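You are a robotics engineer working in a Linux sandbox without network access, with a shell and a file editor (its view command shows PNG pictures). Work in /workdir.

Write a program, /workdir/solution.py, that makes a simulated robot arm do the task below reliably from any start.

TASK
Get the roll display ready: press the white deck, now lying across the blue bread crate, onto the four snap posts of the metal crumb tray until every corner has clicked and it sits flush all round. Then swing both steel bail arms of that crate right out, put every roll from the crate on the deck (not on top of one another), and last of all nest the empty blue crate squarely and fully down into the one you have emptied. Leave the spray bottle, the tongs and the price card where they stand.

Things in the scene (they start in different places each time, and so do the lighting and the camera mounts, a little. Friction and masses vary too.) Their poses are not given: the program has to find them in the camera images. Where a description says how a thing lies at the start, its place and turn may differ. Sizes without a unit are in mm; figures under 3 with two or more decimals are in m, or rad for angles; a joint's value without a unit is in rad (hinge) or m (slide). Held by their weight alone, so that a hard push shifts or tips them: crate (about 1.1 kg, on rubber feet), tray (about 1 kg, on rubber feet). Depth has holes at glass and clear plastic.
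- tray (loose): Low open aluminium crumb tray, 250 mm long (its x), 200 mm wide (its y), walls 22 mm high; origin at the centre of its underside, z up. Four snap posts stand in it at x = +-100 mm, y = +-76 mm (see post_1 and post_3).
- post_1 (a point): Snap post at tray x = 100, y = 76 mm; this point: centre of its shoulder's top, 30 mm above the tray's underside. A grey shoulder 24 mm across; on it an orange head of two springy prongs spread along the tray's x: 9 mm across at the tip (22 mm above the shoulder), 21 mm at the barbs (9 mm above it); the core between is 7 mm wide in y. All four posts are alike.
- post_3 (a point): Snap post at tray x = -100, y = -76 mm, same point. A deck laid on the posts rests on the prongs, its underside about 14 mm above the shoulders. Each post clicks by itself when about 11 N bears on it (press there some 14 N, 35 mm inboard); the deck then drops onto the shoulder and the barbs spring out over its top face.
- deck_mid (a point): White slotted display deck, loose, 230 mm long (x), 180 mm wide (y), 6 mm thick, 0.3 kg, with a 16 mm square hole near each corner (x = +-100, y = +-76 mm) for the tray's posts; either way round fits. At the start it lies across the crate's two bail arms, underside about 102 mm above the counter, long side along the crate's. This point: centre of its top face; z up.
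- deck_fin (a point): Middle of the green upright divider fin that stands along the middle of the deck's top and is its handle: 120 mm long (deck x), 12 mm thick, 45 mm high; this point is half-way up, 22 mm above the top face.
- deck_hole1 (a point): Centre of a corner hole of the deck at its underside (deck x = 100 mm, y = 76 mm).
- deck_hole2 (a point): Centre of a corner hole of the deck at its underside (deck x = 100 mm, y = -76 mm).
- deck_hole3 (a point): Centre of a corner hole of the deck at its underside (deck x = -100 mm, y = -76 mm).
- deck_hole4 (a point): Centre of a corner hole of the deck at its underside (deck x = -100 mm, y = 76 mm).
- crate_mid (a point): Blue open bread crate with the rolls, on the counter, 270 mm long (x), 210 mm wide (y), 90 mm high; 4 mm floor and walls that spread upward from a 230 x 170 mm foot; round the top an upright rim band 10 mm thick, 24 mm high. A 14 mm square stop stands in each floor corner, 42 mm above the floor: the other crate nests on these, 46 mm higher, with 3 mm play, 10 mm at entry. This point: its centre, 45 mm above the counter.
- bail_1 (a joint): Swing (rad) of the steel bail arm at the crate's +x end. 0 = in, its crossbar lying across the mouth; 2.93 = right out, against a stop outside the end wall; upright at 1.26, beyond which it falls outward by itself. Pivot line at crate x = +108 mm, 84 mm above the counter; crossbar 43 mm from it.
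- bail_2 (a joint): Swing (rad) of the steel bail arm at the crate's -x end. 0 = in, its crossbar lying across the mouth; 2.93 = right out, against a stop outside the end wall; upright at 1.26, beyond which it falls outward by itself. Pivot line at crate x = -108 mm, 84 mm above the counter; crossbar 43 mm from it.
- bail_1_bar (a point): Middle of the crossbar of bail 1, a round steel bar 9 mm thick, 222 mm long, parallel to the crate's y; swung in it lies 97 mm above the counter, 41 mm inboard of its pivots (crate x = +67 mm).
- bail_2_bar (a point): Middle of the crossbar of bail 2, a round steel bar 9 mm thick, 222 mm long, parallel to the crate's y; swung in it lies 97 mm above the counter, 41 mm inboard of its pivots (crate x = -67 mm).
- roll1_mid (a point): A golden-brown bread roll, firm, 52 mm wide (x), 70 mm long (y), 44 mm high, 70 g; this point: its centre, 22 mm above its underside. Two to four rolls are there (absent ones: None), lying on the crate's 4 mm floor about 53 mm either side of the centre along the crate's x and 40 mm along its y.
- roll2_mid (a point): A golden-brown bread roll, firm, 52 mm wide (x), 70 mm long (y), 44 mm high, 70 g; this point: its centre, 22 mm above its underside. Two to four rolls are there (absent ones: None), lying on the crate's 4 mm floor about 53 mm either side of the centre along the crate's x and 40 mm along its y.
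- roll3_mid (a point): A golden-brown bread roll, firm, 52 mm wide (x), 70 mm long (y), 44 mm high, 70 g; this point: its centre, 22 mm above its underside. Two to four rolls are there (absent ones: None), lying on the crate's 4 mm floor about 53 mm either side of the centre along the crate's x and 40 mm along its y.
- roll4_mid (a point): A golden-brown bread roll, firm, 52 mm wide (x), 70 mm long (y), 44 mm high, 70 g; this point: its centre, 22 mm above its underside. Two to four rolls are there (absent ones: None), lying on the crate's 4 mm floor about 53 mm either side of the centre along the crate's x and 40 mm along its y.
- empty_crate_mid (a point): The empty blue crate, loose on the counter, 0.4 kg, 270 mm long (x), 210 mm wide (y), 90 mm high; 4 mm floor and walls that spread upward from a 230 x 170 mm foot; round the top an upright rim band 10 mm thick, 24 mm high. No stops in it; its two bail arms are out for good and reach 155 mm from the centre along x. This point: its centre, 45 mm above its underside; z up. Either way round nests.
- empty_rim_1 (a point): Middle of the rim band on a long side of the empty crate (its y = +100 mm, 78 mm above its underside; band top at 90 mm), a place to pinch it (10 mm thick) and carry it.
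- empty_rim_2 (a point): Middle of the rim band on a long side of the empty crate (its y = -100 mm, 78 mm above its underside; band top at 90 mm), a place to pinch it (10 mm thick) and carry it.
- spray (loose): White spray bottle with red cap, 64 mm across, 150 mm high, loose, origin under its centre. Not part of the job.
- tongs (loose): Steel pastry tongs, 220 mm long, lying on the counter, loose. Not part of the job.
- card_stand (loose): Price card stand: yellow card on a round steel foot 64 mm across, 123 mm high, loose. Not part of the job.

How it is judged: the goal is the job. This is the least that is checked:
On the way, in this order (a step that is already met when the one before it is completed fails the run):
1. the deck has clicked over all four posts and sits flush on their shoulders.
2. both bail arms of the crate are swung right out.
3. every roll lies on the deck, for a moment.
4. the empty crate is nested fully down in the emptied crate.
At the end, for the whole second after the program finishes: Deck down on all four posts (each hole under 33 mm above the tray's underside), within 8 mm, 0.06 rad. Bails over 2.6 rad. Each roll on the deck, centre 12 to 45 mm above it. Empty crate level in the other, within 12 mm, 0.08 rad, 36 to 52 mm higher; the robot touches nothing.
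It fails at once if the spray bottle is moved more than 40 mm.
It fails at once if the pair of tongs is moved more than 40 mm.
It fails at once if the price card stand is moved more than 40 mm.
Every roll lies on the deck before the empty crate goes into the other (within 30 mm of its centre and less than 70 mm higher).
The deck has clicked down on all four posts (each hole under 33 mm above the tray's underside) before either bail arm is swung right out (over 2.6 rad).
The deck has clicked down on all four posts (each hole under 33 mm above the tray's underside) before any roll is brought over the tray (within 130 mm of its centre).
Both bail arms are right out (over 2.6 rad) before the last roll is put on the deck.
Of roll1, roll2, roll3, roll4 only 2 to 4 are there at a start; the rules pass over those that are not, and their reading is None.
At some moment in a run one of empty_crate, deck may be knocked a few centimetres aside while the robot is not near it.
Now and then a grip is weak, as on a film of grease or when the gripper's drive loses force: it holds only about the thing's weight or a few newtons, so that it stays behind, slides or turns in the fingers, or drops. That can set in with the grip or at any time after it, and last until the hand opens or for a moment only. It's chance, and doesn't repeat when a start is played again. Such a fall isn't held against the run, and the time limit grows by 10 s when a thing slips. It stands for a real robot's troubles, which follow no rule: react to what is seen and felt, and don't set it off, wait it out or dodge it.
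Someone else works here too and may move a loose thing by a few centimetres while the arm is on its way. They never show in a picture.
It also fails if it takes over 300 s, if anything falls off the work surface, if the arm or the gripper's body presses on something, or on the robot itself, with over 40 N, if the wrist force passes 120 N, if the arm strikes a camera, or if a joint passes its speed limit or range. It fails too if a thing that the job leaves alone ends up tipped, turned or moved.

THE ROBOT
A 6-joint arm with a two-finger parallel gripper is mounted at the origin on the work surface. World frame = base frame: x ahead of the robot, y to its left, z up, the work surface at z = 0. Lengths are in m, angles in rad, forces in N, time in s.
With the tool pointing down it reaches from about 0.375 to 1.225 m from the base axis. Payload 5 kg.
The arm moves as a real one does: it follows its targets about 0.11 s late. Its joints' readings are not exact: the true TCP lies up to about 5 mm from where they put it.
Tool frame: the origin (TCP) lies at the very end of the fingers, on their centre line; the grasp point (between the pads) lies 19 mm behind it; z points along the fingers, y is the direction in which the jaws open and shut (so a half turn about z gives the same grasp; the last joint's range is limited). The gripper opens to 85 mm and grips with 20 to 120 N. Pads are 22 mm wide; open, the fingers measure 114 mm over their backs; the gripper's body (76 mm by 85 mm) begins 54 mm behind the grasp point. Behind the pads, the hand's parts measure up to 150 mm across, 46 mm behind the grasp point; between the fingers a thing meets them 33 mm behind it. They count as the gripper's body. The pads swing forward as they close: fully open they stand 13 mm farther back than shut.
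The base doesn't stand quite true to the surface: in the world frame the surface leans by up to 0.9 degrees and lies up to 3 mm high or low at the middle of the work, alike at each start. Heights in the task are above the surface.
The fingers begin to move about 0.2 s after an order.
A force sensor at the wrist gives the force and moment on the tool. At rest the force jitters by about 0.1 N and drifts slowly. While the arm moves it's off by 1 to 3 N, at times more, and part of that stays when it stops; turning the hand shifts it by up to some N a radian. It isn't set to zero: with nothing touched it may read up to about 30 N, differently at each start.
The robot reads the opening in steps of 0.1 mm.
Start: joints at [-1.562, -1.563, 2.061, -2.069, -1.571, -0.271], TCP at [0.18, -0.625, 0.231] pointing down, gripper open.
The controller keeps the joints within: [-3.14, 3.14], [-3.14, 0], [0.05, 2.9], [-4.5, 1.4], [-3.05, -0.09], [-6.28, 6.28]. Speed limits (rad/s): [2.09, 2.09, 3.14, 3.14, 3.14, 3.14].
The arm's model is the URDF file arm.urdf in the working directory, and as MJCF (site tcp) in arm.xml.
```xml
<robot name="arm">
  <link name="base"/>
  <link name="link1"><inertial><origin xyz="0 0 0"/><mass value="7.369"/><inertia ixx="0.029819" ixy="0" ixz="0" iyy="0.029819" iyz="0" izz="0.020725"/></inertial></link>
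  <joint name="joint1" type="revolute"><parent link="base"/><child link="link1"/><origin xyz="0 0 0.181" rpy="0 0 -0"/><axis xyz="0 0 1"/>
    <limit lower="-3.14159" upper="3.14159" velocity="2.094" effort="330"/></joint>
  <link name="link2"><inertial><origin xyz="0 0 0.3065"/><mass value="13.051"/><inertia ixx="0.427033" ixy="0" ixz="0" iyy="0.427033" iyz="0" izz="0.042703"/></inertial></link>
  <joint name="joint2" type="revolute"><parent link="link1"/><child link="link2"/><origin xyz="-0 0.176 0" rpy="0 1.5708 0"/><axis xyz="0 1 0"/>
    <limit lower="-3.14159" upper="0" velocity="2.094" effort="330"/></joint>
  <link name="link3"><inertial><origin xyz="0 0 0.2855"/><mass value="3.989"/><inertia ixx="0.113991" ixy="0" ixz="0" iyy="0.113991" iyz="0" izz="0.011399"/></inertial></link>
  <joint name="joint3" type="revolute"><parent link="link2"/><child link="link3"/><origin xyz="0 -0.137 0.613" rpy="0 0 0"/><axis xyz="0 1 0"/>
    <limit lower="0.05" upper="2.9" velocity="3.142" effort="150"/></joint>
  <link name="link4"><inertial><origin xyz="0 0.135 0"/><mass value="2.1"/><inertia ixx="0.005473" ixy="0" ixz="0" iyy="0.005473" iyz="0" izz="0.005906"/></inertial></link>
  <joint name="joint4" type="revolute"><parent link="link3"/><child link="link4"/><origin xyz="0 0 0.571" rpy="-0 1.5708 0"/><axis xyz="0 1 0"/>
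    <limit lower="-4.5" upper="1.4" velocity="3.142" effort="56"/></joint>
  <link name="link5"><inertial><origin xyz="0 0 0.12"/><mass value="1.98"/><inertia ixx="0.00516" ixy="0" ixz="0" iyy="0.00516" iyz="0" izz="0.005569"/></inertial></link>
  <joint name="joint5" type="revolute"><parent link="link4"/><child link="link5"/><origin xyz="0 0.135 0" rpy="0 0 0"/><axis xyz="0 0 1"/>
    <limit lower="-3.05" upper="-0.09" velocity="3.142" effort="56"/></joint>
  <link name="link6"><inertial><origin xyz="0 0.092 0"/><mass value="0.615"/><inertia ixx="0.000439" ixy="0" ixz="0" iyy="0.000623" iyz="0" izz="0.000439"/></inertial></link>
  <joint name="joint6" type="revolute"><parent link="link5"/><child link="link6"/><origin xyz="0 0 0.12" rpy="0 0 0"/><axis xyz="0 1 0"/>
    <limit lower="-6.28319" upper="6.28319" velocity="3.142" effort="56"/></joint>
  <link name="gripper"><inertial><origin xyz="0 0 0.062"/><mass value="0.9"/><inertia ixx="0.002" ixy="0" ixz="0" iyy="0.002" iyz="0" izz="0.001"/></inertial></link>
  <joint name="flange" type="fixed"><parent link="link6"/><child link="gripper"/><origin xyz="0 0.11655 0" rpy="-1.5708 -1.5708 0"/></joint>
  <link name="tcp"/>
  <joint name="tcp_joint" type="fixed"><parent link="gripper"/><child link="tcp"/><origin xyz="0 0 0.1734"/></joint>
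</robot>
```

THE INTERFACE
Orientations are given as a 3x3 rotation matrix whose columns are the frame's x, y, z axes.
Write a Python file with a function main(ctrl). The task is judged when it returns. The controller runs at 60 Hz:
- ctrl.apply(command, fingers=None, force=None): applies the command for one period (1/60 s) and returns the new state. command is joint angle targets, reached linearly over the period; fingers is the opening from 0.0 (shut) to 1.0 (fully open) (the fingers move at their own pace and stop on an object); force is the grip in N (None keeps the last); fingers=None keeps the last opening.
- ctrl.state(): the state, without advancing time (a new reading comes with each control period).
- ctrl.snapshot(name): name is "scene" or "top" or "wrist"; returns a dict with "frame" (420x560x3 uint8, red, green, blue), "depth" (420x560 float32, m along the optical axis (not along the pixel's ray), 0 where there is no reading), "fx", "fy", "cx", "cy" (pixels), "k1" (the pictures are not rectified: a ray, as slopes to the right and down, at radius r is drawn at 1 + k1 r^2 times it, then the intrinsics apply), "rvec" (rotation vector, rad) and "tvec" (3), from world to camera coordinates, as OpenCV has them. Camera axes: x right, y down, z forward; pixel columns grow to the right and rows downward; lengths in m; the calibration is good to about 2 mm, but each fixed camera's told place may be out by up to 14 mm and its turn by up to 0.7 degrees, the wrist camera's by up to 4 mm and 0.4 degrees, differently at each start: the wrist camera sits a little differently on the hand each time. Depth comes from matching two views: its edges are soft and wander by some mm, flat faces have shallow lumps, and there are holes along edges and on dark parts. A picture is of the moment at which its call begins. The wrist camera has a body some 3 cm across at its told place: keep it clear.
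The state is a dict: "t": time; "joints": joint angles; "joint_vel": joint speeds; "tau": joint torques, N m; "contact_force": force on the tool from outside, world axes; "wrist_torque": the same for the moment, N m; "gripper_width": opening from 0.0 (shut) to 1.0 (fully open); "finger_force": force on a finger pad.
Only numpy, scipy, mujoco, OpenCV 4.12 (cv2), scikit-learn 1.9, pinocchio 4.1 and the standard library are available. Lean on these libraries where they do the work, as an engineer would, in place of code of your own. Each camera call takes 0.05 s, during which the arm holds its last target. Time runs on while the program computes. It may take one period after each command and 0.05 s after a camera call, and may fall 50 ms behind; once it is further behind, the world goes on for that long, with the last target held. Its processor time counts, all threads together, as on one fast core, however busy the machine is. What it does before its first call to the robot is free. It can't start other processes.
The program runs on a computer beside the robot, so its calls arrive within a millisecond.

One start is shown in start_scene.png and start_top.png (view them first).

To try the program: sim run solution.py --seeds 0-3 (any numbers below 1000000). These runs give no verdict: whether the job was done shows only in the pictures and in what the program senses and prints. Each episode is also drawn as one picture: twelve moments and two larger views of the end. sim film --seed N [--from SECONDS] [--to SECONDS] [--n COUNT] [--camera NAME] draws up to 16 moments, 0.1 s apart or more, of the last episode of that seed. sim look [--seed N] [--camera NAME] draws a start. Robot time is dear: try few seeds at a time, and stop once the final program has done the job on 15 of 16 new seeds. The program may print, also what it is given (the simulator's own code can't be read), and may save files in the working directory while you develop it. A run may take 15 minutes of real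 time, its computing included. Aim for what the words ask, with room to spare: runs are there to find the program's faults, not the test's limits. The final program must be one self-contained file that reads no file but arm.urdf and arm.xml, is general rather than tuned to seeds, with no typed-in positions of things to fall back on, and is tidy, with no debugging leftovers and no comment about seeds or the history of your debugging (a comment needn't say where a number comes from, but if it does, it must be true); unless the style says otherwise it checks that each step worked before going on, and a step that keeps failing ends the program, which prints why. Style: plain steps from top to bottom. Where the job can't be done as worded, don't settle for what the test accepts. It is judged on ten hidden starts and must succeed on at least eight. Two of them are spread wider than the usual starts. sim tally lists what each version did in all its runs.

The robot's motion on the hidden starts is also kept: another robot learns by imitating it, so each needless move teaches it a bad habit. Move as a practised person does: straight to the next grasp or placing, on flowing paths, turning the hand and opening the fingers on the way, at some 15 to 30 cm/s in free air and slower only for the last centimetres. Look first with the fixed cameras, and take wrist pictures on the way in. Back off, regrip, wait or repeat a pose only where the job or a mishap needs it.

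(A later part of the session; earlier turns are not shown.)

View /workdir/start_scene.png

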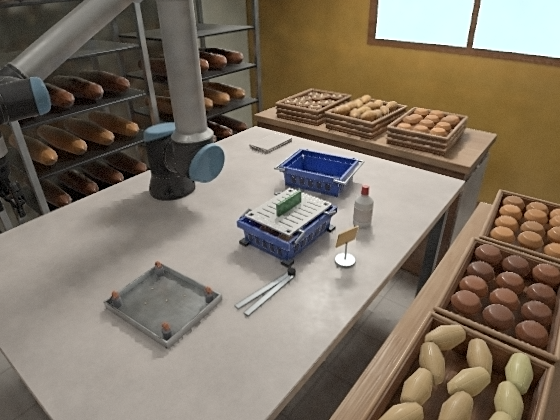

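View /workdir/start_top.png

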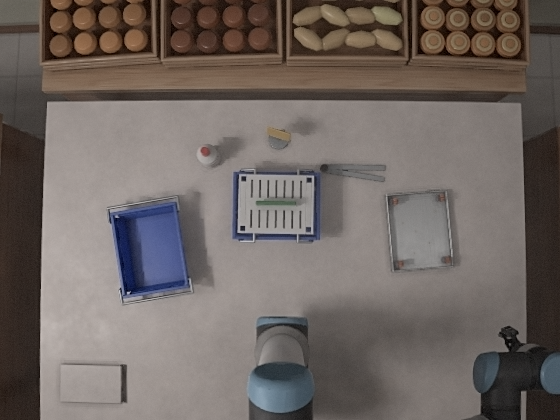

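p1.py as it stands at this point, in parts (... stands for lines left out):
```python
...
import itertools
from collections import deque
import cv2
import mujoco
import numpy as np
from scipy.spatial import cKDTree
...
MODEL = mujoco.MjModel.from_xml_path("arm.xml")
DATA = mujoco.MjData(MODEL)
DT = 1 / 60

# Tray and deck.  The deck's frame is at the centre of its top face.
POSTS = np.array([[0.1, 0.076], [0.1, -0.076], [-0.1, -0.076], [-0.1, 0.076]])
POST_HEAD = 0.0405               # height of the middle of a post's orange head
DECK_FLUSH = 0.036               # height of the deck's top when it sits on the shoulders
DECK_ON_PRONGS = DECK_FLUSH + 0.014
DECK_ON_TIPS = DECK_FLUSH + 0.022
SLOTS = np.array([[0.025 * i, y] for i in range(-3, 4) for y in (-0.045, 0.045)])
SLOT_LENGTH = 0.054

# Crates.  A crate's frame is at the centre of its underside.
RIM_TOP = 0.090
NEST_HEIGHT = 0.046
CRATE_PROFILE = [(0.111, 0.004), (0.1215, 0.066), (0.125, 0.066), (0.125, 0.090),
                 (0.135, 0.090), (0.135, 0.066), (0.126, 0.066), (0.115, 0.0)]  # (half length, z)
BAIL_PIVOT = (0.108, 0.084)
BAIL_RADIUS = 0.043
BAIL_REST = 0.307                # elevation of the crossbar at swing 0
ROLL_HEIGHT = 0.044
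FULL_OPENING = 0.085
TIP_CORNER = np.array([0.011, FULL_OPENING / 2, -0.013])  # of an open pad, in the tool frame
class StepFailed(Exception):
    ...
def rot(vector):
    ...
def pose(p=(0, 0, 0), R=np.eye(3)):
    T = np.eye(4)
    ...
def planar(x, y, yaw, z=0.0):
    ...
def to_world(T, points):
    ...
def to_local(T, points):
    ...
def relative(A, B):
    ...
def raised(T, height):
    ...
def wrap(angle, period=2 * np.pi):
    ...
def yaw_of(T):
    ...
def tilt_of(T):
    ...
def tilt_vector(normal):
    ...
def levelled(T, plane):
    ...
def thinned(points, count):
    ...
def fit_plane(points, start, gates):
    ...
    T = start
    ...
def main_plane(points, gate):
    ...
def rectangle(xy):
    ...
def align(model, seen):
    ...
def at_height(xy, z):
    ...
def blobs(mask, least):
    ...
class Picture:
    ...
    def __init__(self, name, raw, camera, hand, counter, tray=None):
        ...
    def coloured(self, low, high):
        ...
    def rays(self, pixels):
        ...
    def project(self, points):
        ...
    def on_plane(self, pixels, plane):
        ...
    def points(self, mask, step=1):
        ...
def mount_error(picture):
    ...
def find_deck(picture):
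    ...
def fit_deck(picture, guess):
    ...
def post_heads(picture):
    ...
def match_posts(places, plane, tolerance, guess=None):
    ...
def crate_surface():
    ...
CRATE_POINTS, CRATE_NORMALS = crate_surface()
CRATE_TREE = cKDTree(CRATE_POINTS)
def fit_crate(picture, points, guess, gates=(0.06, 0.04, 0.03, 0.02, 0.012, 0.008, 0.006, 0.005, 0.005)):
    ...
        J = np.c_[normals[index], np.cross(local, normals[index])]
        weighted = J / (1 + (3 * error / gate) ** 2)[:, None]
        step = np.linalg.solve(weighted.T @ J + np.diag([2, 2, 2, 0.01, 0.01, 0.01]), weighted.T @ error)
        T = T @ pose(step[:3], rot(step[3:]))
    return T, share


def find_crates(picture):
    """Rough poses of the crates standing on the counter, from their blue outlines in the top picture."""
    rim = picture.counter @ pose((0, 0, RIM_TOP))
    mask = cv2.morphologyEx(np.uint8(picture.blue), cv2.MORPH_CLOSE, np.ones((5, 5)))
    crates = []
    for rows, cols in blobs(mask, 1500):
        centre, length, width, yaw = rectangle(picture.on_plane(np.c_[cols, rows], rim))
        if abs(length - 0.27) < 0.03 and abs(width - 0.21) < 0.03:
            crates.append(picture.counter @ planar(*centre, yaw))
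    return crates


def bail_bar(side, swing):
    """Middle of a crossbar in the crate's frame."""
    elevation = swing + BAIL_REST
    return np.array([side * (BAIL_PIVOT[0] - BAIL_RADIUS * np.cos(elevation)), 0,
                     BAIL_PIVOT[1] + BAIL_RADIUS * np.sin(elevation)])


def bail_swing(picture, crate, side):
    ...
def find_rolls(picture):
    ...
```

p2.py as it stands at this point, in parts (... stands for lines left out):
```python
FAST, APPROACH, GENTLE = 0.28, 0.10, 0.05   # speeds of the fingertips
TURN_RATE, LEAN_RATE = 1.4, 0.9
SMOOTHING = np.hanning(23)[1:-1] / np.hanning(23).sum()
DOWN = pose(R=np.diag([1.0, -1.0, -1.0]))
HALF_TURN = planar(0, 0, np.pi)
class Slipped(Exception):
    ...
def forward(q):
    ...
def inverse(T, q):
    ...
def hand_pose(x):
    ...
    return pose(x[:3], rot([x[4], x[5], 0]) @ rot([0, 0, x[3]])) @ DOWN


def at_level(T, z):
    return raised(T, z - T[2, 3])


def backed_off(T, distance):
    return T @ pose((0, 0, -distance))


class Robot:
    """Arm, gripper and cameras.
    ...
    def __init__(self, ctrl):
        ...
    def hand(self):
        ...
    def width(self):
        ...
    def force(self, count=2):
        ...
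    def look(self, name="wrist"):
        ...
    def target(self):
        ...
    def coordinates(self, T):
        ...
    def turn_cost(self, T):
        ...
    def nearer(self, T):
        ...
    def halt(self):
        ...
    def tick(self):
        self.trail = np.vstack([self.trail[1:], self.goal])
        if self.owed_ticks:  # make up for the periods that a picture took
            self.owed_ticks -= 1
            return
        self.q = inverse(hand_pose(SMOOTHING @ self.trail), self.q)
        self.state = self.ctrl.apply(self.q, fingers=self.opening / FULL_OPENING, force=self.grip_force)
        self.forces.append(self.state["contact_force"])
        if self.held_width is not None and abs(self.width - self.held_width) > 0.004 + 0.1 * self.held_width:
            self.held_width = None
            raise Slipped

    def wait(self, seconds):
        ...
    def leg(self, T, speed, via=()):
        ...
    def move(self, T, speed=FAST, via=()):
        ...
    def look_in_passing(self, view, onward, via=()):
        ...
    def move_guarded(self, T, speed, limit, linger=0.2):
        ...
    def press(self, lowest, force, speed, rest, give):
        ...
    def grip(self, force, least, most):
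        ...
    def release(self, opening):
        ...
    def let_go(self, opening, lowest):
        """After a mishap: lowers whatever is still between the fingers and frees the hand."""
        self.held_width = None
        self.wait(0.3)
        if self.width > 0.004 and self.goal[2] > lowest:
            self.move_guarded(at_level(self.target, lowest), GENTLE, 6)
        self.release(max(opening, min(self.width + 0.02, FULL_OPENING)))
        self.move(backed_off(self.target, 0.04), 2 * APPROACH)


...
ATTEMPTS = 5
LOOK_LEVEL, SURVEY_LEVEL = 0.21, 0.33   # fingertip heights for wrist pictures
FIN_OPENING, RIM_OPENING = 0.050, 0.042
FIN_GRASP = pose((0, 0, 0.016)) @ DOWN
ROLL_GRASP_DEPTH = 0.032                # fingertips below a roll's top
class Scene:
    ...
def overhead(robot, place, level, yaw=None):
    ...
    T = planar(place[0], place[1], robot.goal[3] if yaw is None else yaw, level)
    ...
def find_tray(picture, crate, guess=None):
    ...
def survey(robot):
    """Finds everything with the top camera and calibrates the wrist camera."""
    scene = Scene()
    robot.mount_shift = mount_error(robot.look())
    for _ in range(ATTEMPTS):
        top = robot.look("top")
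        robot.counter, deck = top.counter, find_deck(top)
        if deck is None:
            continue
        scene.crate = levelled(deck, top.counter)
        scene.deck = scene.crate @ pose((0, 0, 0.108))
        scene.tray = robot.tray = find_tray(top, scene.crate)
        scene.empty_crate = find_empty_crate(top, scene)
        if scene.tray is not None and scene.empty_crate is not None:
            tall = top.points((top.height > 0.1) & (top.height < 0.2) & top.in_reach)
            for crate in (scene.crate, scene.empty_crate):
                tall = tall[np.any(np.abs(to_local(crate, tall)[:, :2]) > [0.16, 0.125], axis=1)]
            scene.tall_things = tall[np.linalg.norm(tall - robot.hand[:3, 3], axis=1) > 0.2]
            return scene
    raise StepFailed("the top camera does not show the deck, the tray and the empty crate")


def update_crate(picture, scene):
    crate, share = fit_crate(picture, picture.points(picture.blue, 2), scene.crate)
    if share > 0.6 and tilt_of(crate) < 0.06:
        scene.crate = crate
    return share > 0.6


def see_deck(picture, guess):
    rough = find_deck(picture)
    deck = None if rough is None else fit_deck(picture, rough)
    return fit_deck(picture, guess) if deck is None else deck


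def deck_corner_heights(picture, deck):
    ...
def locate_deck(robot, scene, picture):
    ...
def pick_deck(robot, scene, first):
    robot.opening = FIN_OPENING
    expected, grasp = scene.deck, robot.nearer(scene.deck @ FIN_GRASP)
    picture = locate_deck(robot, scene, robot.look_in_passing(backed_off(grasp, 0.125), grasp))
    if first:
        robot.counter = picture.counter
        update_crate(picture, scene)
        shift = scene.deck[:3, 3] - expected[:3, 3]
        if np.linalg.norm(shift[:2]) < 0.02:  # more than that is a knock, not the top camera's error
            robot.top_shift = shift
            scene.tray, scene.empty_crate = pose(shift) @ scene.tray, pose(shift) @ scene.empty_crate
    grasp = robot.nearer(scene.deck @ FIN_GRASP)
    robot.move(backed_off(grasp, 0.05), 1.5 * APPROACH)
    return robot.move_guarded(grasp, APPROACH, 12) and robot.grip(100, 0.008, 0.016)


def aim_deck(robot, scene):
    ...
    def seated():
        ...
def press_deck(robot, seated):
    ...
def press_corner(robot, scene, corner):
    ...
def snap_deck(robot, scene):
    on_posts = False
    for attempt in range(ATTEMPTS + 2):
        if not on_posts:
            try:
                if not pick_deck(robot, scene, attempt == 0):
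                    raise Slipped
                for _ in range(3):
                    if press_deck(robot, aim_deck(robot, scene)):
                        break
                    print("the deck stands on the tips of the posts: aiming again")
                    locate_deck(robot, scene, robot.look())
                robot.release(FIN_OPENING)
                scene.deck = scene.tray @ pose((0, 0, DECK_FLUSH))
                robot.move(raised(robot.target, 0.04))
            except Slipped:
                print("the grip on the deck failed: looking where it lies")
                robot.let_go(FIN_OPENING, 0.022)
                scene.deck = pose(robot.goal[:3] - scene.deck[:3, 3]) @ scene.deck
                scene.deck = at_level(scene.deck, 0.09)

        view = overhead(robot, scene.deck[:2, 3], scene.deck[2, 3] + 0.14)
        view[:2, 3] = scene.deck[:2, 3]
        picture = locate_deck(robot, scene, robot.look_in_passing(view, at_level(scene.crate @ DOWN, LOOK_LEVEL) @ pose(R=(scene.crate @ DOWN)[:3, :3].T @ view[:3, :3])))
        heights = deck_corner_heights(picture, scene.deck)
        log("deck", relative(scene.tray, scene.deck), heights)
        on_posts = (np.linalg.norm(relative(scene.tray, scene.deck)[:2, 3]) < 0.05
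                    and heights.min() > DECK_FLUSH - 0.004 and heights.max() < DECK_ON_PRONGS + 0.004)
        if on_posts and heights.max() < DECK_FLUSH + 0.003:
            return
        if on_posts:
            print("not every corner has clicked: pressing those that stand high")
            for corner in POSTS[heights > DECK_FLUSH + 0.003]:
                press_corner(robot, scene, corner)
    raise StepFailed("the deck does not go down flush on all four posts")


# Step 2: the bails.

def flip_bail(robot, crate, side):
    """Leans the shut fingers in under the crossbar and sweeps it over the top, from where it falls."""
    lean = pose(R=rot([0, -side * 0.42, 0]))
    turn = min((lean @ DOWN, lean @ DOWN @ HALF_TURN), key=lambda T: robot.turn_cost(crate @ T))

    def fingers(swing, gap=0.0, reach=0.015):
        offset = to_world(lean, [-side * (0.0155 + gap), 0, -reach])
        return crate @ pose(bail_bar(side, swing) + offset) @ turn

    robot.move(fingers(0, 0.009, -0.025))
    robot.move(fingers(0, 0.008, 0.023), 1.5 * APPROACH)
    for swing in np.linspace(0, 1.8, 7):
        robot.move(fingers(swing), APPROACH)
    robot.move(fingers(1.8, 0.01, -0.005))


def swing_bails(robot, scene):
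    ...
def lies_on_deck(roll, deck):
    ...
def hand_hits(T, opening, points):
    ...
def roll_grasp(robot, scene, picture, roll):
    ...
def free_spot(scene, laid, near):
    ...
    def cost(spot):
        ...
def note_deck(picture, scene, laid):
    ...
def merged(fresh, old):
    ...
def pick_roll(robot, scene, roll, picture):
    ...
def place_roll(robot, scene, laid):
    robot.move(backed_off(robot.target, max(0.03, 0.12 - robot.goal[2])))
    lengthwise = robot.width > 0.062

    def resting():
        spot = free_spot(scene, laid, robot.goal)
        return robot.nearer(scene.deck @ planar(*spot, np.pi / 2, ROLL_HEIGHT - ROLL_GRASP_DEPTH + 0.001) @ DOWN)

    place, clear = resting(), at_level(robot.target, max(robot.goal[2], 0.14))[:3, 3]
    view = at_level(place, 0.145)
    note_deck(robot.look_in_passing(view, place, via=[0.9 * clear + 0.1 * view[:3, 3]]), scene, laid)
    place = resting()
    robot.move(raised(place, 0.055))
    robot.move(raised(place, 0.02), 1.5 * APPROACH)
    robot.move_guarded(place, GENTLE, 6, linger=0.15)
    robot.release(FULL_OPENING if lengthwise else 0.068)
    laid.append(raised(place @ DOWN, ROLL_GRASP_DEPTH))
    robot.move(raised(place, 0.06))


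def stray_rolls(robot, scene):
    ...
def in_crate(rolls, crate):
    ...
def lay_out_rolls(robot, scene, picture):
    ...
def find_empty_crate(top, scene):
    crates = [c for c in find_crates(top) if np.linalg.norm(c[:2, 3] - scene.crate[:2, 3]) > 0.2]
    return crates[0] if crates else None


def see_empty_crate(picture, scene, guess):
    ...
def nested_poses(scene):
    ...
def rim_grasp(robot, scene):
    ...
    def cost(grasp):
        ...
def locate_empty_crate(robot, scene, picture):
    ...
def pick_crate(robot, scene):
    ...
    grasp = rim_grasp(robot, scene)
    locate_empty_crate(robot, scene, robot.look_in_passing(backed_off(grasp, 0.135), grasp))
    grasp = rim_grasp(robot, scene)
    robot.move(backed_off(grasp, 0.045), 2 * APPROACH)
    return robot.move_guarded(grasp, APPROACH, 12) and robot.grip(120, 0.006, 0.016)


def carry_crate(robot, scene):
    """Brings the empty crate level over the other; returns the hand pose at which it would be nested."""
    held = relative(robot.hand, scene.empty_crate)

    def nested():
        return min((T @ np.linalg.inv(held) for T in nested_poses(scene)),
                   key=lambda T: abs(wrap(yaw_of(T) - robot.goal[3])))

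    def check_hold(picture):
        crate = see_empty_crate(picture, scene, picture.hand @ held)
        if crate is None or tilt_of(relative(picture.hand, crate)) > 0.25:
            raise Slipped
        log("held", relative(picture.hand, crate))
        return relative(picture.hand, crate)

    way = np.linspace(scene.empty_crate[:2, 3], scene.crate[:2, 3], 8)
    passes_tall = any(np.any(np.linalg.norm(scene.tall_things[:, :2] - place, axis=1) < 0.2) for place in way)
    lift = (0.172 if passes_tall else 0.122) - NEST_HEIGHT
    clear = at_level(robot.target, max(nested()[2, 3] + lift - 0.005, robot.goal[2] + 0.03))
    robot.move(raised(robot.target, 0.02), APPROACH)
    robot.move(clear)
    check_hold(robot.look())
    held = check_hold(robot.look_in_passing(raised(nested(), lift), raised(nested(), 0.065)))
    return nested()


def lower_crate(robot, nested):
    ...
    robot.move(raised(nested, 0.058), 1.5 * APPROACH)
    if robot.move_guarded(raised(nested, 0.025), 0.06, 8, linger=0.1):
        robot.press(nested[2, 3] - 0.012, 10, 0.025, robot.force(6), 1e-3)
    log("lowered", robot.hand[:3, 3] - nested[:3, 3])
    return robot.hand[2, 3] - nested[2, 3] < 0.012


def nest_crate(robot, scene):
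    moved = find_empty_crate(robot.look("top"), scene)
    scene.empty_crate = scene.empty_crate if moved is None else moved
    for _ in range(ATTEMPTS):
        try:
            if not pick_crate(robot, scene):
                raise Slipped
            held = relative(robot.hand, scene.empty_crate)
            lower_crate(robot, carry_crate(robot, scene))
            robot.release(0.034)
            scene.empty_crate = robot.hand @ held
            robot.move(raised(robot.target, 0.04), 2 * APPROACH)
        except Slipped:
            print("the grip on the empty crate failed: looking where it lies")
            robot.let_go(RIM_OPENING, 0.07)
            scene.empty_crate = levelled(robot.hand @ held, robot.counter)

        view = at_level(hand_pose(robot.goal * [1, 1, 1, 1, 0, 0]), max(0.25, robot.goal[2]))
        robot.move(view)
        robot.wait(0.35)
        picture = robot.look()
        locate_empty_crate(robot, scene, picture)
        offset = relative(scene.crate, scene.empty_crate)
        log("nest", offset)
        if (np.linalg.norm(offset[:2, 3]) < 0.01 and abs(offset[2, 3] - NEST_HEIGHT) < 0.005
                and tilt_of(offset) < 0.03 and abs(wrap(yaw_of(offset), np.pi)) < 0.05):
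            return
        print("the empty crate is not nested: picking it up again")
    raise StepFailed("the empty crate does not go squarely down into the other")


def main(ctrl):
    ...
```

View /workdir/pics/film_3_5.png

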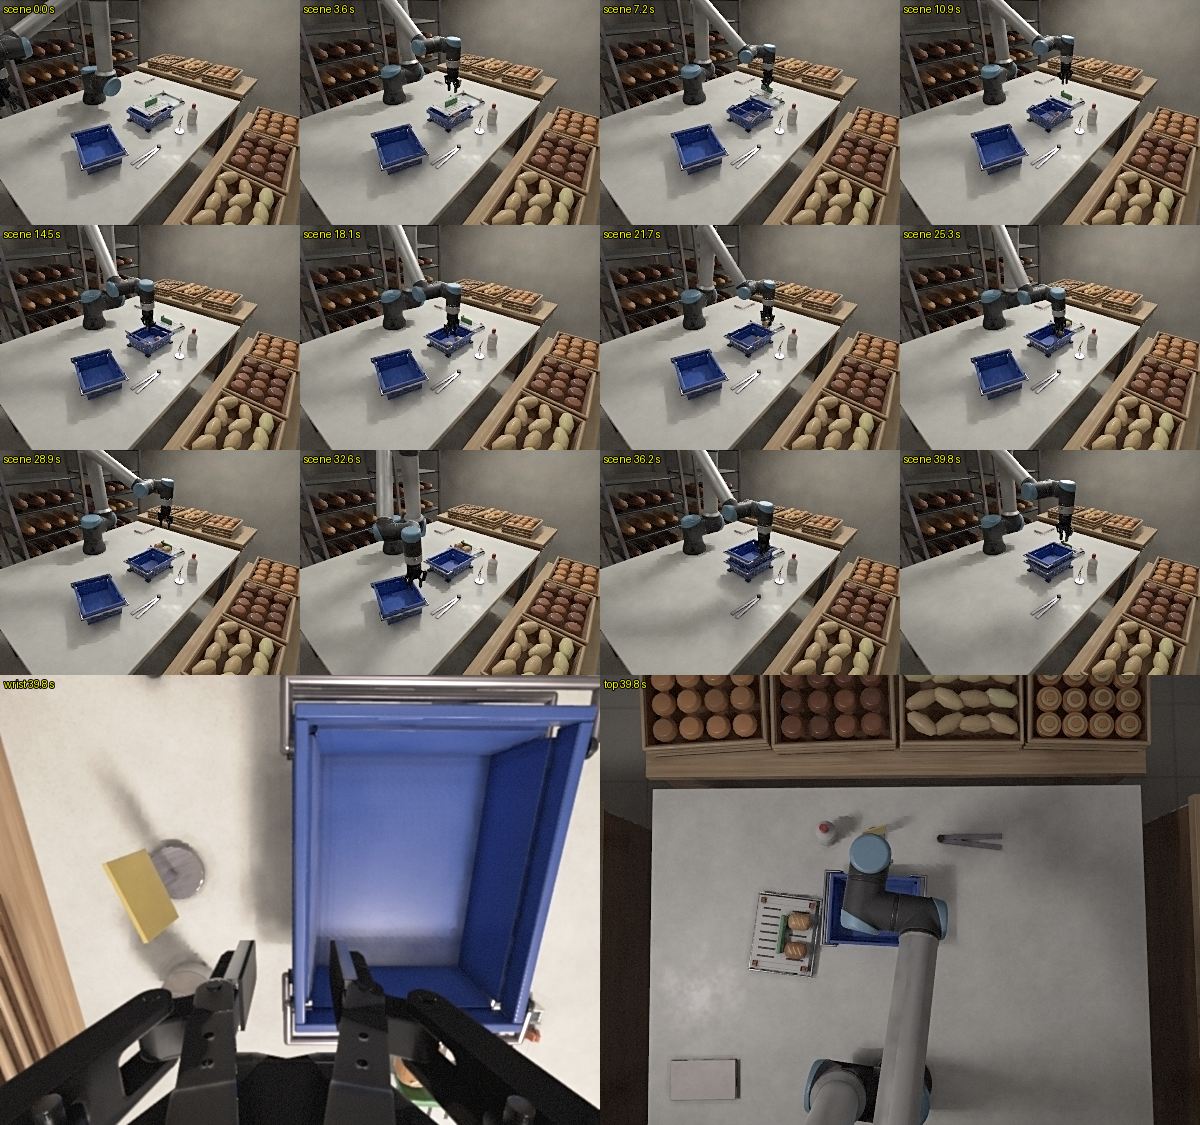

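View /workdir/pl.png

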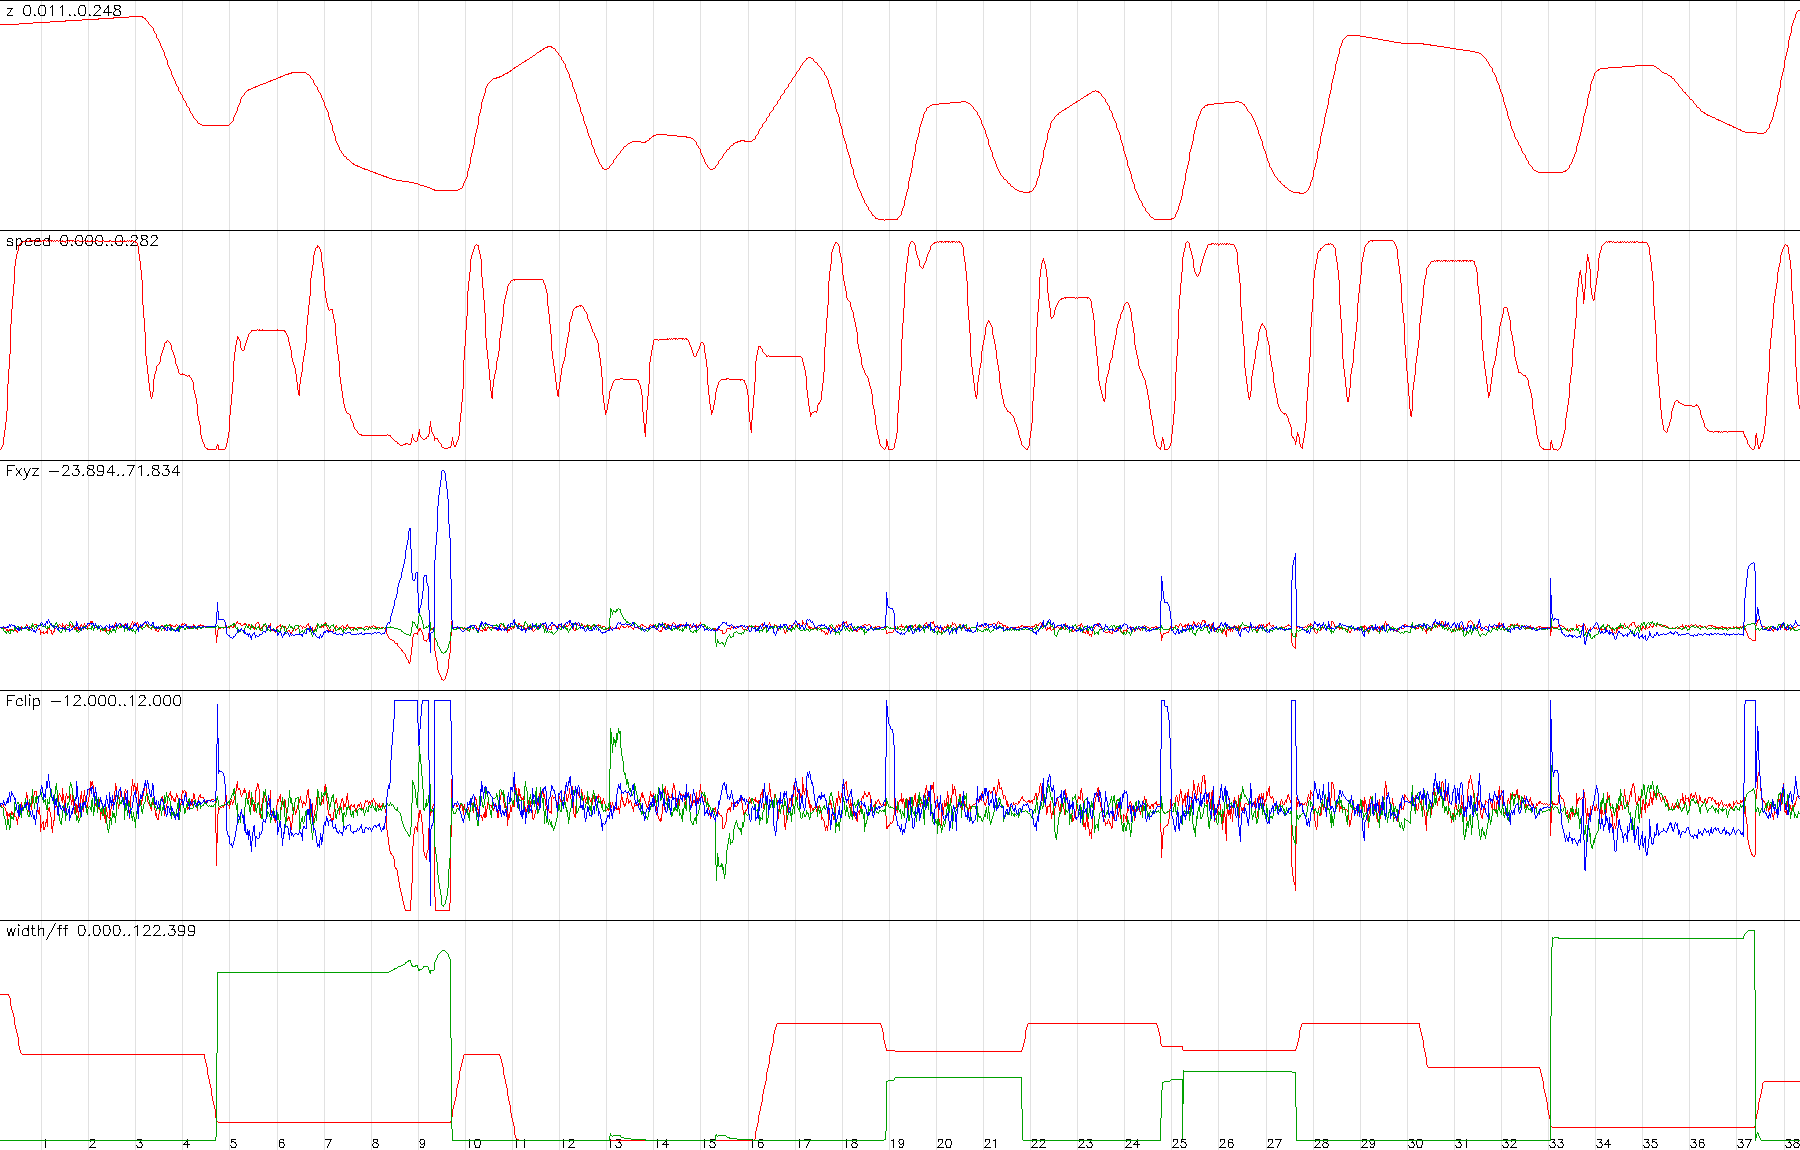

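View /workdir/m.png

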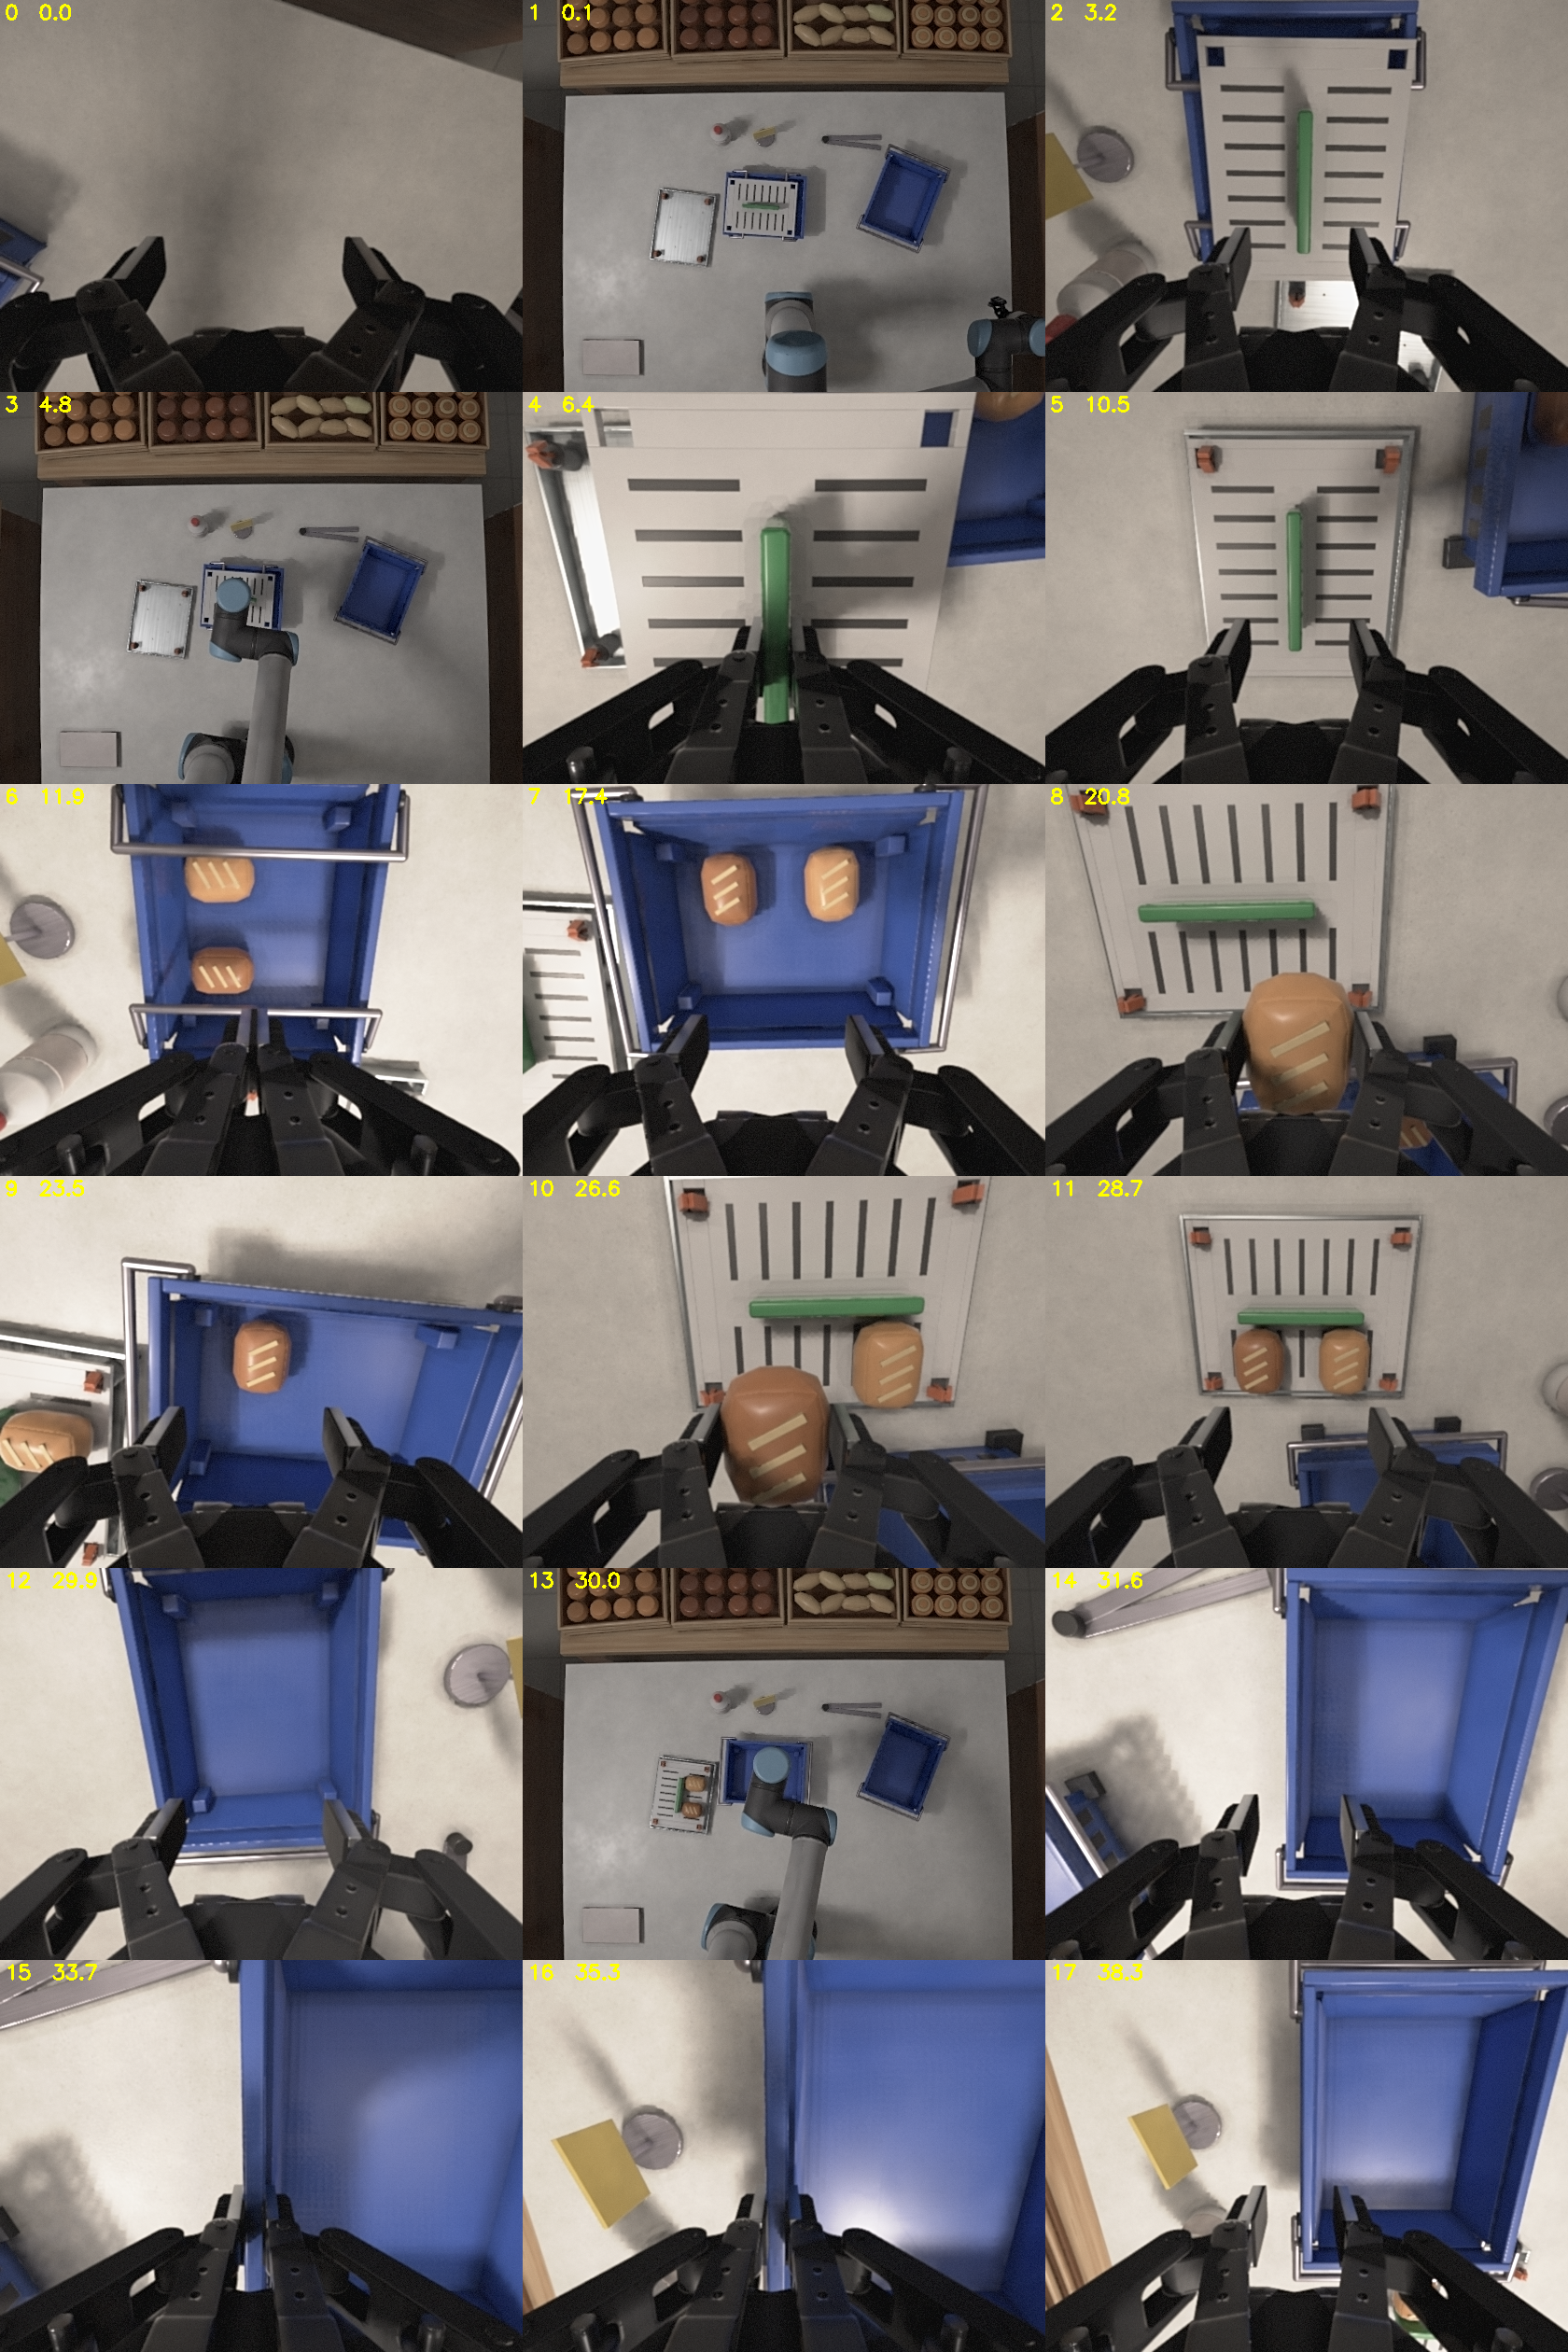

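```bash
cd /workdir; cat > ed.py <<'E'
def sub(f,*pairs):
    s=open(f).read()
    for a,b in zip(pairs[::2],pairs[1::2]):
        assert s.count(a)==1,(s.count(a),a)
        s=s.replace(a,b)
    open(f,'w').write(s)
def between(f,a,b,new):
    s=open(f).read();i=s.index(a);j=s.index(b,i+1) if b else len(s);open(f,'w').write(s[:i]+new+s[j:])
E
python - <<'E'
from ed import *
between('p1.py','def find_crates','def bail_bar','''def crate_outline(picture, rows, cols):
    """Rough pose of a crate standing on the counter from its blue pixels in the top picture, or None."""
    if len(rows) < 100:
        return None
    centre, length, width, yaw = rectangle(picture.on_plane(np.c_[cols, rows], picture.counter @ pose((0, 0, RIM_TOP))))
    fits = abs(length - 0.27) < 0.025 and abs(width - 0.21) < 0.025
    return picture.counter @ planar(*centre, yaw) if fits else None


''')
sub('p2.py',
'''        scene.crate = levelled(deck, top.counter)
        scene.deck = scene.crate @ pose((0, 0, 0.108))
''','''        under = levelled(deck, top.counter)
        scene.deck = under @ pose((0, 0, DECK_ON_BAILS))
        rows, cols = np.nonzero(top.blue)
        near = np.all(np.abs(top.on_plane(np.c_[cols, rows], scene.deck)) < [0.185, 0.145], axis=1)
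        crate = crate_outline(top, rows[near], cols[near])
        log("top crate", crate, "deck", scene.deck, "mount", robot.mount_shift)
        scene.crate = under if crate is None else crate
''',
'''    expected, grasp = scene.deck, robot.nearer(scene.deck @ FIN_GRASP)
''','''    grasp = robot.nearer(scene.deck @ FIN_GRASP)
''',
'''    if first:
        robot.counter = picture.counter
        update_crate(picture, scene)
        shift = scene.deck[:3, 3] - expected[:3, 3]
        if np.linalg.norm(shift[:2]) < 0.02:  # more than that is a knock, not the top camera's error
            robot.top_shift = shift
            scene.tray, scene.empty_crate = pose(shift) @ scene.tray, pose(shift) @ scene.empty_crate
''','''    if first:
        register_top_camera(robot, scene, picture)
''',
'''def see_deck(''','''def register_top_camera(robot, scene, picture):
    """Takes out the top camera's offset by comparing its crate with the wrist camera's."""
    robot.counter, from_top = picture.counter, scene.crate
    update_crate(picture, scene)
    robot.top_shift = scene.crate[:3, 3] - from_top[:3, 3]
    log("top shift", robot.top_shift, scene.crate, scene.deck)
    scene.tray, scene.empty_crate = pose(robot.top_shift) @ scene.tray, pose(robot.top_shift) @ scene.empty_crate


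def see_deck(''',
'''    crates = [c for c in find_crates(top) if np.linalg.norm(c[:2, 3] - scene.crate[:2, 3]) > 0.2]
    return crates[0] if crates else None
''','''    """Rough pose of the empty crate in the top picture, or None."""
    blue = top.blue & np.any(np.abs(cv2.transform(top.xyz, np.linalg.inv(scene.crate)[:2])) > [0.15, 0.12], axis=2)
    for rows, cols in blobs(cv2.morphologyEx(np.uint8(blue & top.valid), cv2.MORPH_CLOSE, np.ones((5, 5))), 1500):
        crate = crate_outline(top, rows, cols)
        if crate is not None:
            return crate
    return None
''',
'''        self.held_width = None
        self.wait(0.3)
        if self.width > 0.004 and self.goal[2] > lowest:
''','''        self.held_width = None
        self.wait(0.3)
        if self.opening == 0 and self.width > 0.004 and self.goal[2] > lowest:
''',
'''def backed_off(''','''def moved_to(T, place):
    return pose(place, T[:3, :3])


def backed_off(''',
'''                scene.deck = pose(robot.goal[:3] - scene.deck[:3, 3]) @ scene.deck
                scene.deck = at_level(scene.deck, 0.09)
''','''                scene.deck = moved_to(scene.deck, [*robot.goal[:2], DECK_ON_BAILS])
''',
'''        view = overhead(robot, scene.deck[:2, 3], scene.deck[2, 3] + 0.14)
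        view[:2, 3] = scene.deck[:2, 3]
        picture = locate_deck(robot, scene, robot.look_in_passing(view, at_level(scene.crate @ DOWN, LOOK_LEVEL) @ pose(R=(scene.crate @ DOWN)[:3, :3].T @ view[:3, :3])))
''','''        view = planar(*scene.deck[:2, 3], robot.goal[3], scene.deck[2, 3] + 0.125) @ DOWN
        onward = moved_to(view, [*scene.crate[:2, 3], max(LOOK_LEVEL, view[2, 3])])
        picture = locate_deck(robot, scene, robot.look_in_passing(view, onward))
''',
'rot([0, -side * 0.42, 0])','rot([0, -side * 0.45, 0])',
'''    def fingers(swing, gap=0.0, reach=0.015):''','''    def fingers(swing, gap, reach):''',
'''    robot.move(fingers(0, 0.008, 0.023), 1.5 * APPROACH)
    for swing in np.linspace(0, 1.8, 7):
        robot.move(fingers(swing), APPROACH)
''','''    robot.move(fingers(0, 0.007, 0.031), 1.5 * APPROACH)
    for swing in np.linspace(0, 1.8, 7):  # drawing the fingers up at first lets friction lift the bar
        robot.move(fingers(swing, 0, np.interp(swing, [0, 0.6], [0.023, 0.014])), APPROACH)
''',
'ROLL_GRASP_DEPTH + 0.001)','ROLL_GRASP_DEPTH + 0.003)',
'''    robot.move(raised(place, 0.055))
    robot.move(raised(place, 0.02), 1.5 * APPROACH)
    robot.move_guarded(place, GENTLE, 6, linger=0.15)
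''','''    robot.move(raised(place, 0.055))
    if robot.move_guarded(raised(place, 0.015), 1.5 * APPROACH, 9, linger=0):
        robot.move_guarded(place, GENTLE, 6, linger=0.15)
''',
'''            if not pick_crate(robot, scene):
                raise Slipped
            held = relative(robot.hand, scene.empty_crate)
            lower_crate(robot, carry_crate(robot, scene))
            robot.release(0.034)
            scene.empty_crate = robot.hand @ held
''','''            gripped = pick_crate(robot, scene)
            held = relative(robot.hand, scene.empty_crate)
            if not gripped:
                raise Slipped
            if not lower_crate(robot, carry_crate(robot, scene, held)):
                print("the empty crate sticks on the way down: looking at the other again")
                sight_lower_crate(robot, scene, held)
                lower_crate(robot, carry_crate(robot, scene, held))
            robot.release(0.034)
            scene.empty_crate = robot.hand @ held
''',
'''def carry_crate(robot, scene):
    """Brings the empty crate level over the other; returns the hand pose at which it would be nested."""
    held = relative(robot.hand, scene.empty_crate)

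''','''def carry_crate(robot, scene, held):
    """Brings the empty crate level over the other; returns the hand pose at which it would be nested."""
''',
'''def nest_crate(''','''def sight_lower_crate(robot, scene, held):
    """Lifts the empty crate aside, so that the wrist camera can see the other one past it."""
    high = raised(robot.target, 0.172 - (robot.target @ held)[2, 3])
    aside = high @ pose((0, 1.5 * held[1, 3], 0))
    robot.move(high)
    picture = robot.look_in_passing(aside, aside)
    picture.blue &= picture.height < 0.1
    update_crate(picture, scene)


def nest_crate(''',
'''    scene.empty_crate = scene.empty_crate if moved is None else moved
''','''    log("top empty", scene.empty_crate, moved)
    scene.empty_crate = scene.empty_crate if moved is None else moved
''')
sub('p1.py','SLOTS = np','DECK_ON_BAILS = 0.108\nSLOTS = np')
E
cat p1.py p2.py rec.py > dev.py; sim run dev.py --seeds 0-3
```

```text
seed 0: ran (1.6 s)
  peaks (forces smoothed over 0.04 s; joint_speed as a share of its limit): {'wrist_N': 0.03, 'joint_speed': 0.0}
  printed:
    stopped: the top camera does not show the deck, the tray and the empty crate
    saved 5174
seed 1: ran (1.6 s)
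  peaks (forces smoothed over 0.04 s; joint_speed as a share of its limit): {'wrist_N': 0.03, 'joint_speed': 0.0}
  printed:
    stopped: the top camera does not show the deck, the tray and the empty crate
    saved 37881
seed 2: ran (1.6 s)
  peaks (forces smoothed over 0.04 s; joint_speed as a share of its limit): {'wrist_N': 0.03, 'joint_speed': 0.0}
  printed:
    stopped: the top camera does not show the deck, the tray and the empty crate
    saved 8272
seed 3: ran (52.81 s, 0.06 s of it while the program computed)
  peaks (forces smoothed over 0.04 s; joint_speed as a share of its limit): {'wrist_N': 70.36, 'joint_speed': 0.54}; upsets: ['tray was moved 25 mm at 1.3 s', 'deck knocked at 36.8 s']
  printed:
    [0.1] top crate <[ 573.2 -103.8    5.6] y1.595 n[-0.012  0.01 ]> deck <[ 567.9 -108.6  113.6] y1.593 n[-0.012  0.01 ]> mount [0.0022, 0.0, 0.0041]
    [2.8] top shift [0.0, 0.0, 0.0] <[ 573.2 -103.8    5.6] y1.595 n[-0.012  0.01 ]> <[567.6 -84.  103.1] y1.559 n[-0.016 -0.004]>
    [6.0] posts [49.262, 218.3999, 355.4084] [[0.6283, -0.1506], [0.5539, -0.4082], [0.3542, -0.3857]] tray None held <[ 0.1 -0.3 16.3] y-3.140 n[0.001 0.004]>
    [6.5] posts [45.0478, 301.7547, 365.637] [[0.6296, -0.1508], [0.554, -0.406], [0.3559, -0.385]] tray <[ 463.1 -320.    -6.5] y-0.106 n[-0.011 -0.006]> held <[ 0.  -0.4 16.4] y-3.140 n[-0.     0.004]>
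    [8.7] first contact 0.0115 [0.0004, -0.0006]
    [9.4] pressed 0.0006 [0.0008, -0.0013]
    [10.5] deck <[ 1.5 -1.4 37.1] y3.140 n[0.001 0.   ]> [0.0365, 0.0365, 0.0365, 0.0366]
    the deck sits flush on all four posts
    [17.8] bails 2.9566 2.9441 <[573.2 -83.9  -4.4] y1.590 n[-0.007 -0.006]>
    both bails are right out
    [17.8] rolls 4
    [17.8] roll grasp 0.6000 0.0463 0.0680 <[-49.   35.4  48.4] y1.551 n[0.002 0.001]>
    [23.5] roll grasp 1.2000 0.0931 0.0680 <[-50.  -43.7  48.4] y-1.585 n[-0.002 -0.011]>
    [29.6] roll grasp 2.4000 0.1967 0.0680 <[55.9 36.8 48.2] y-1.586 n[0.01  0.004]>
    [35.8] roll grasp 2.4000 0.2023 0.0680 <[ 58.6 -43.6  48.3] y-1.586 n[ 0.003 -0.001]>
    [41.4] laid <[40.7 51.1 44.1] y-1.457 n[-0.     0.001]> <[ 44.6 -56.   44. ] y-1.622 n[-0.     0.001]> <[-44.4  38.5  44. ] y-1.574 n[-0.     0.001]> <[-53.9 -46.3  44.3] y-1.457 n[-0.     0.001]>
    every roll lies on the deck
    [42.6] top empty <[5.309e+02 3.972e+02 2.000e-01] y0.443 n[-0.012  0.01 ]> <[ 5.311e+02  3.976e+02 -3.000e-01] y0.445 n[-0.011  0.01 ]>
    [44.2] empty crate <[530.7 414.1  -6.9] y0.442 n[-0.014  0.003]> 0.9980
    [46.4] empty crate <[530.6 412.5  84.9] y0.441 n[-0.02   0.018]> 0.9675
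    [46.4] held <[ 0.6 98.7 70.5] y-3.140 n[0.001 0.016]>
    [48.2] empty crate <[573.7 -79.7 156. ] y1.574 n[-0.041 -0.002]> 0.9967
    [48.2] held <[ 1.  97.7 74.6] y3.140 n[-0.     0.025]>
    [50.3] lowered [-0.0001, 0.0001, -0.0007]
    [51.5] empty crate <[573.4 -84.6  41.3] y1.585 n[-0.014 -0.003]> 1.0000
    [51.5] nest <[ 0.6 -1.1 45.7] y-0.002 n[-0.001 -0.002]>
    the empty crate is nested: job done
    saved 1313
seed 3 drawn, picture: /workdir/pics/film_7_3.png
4 run
```

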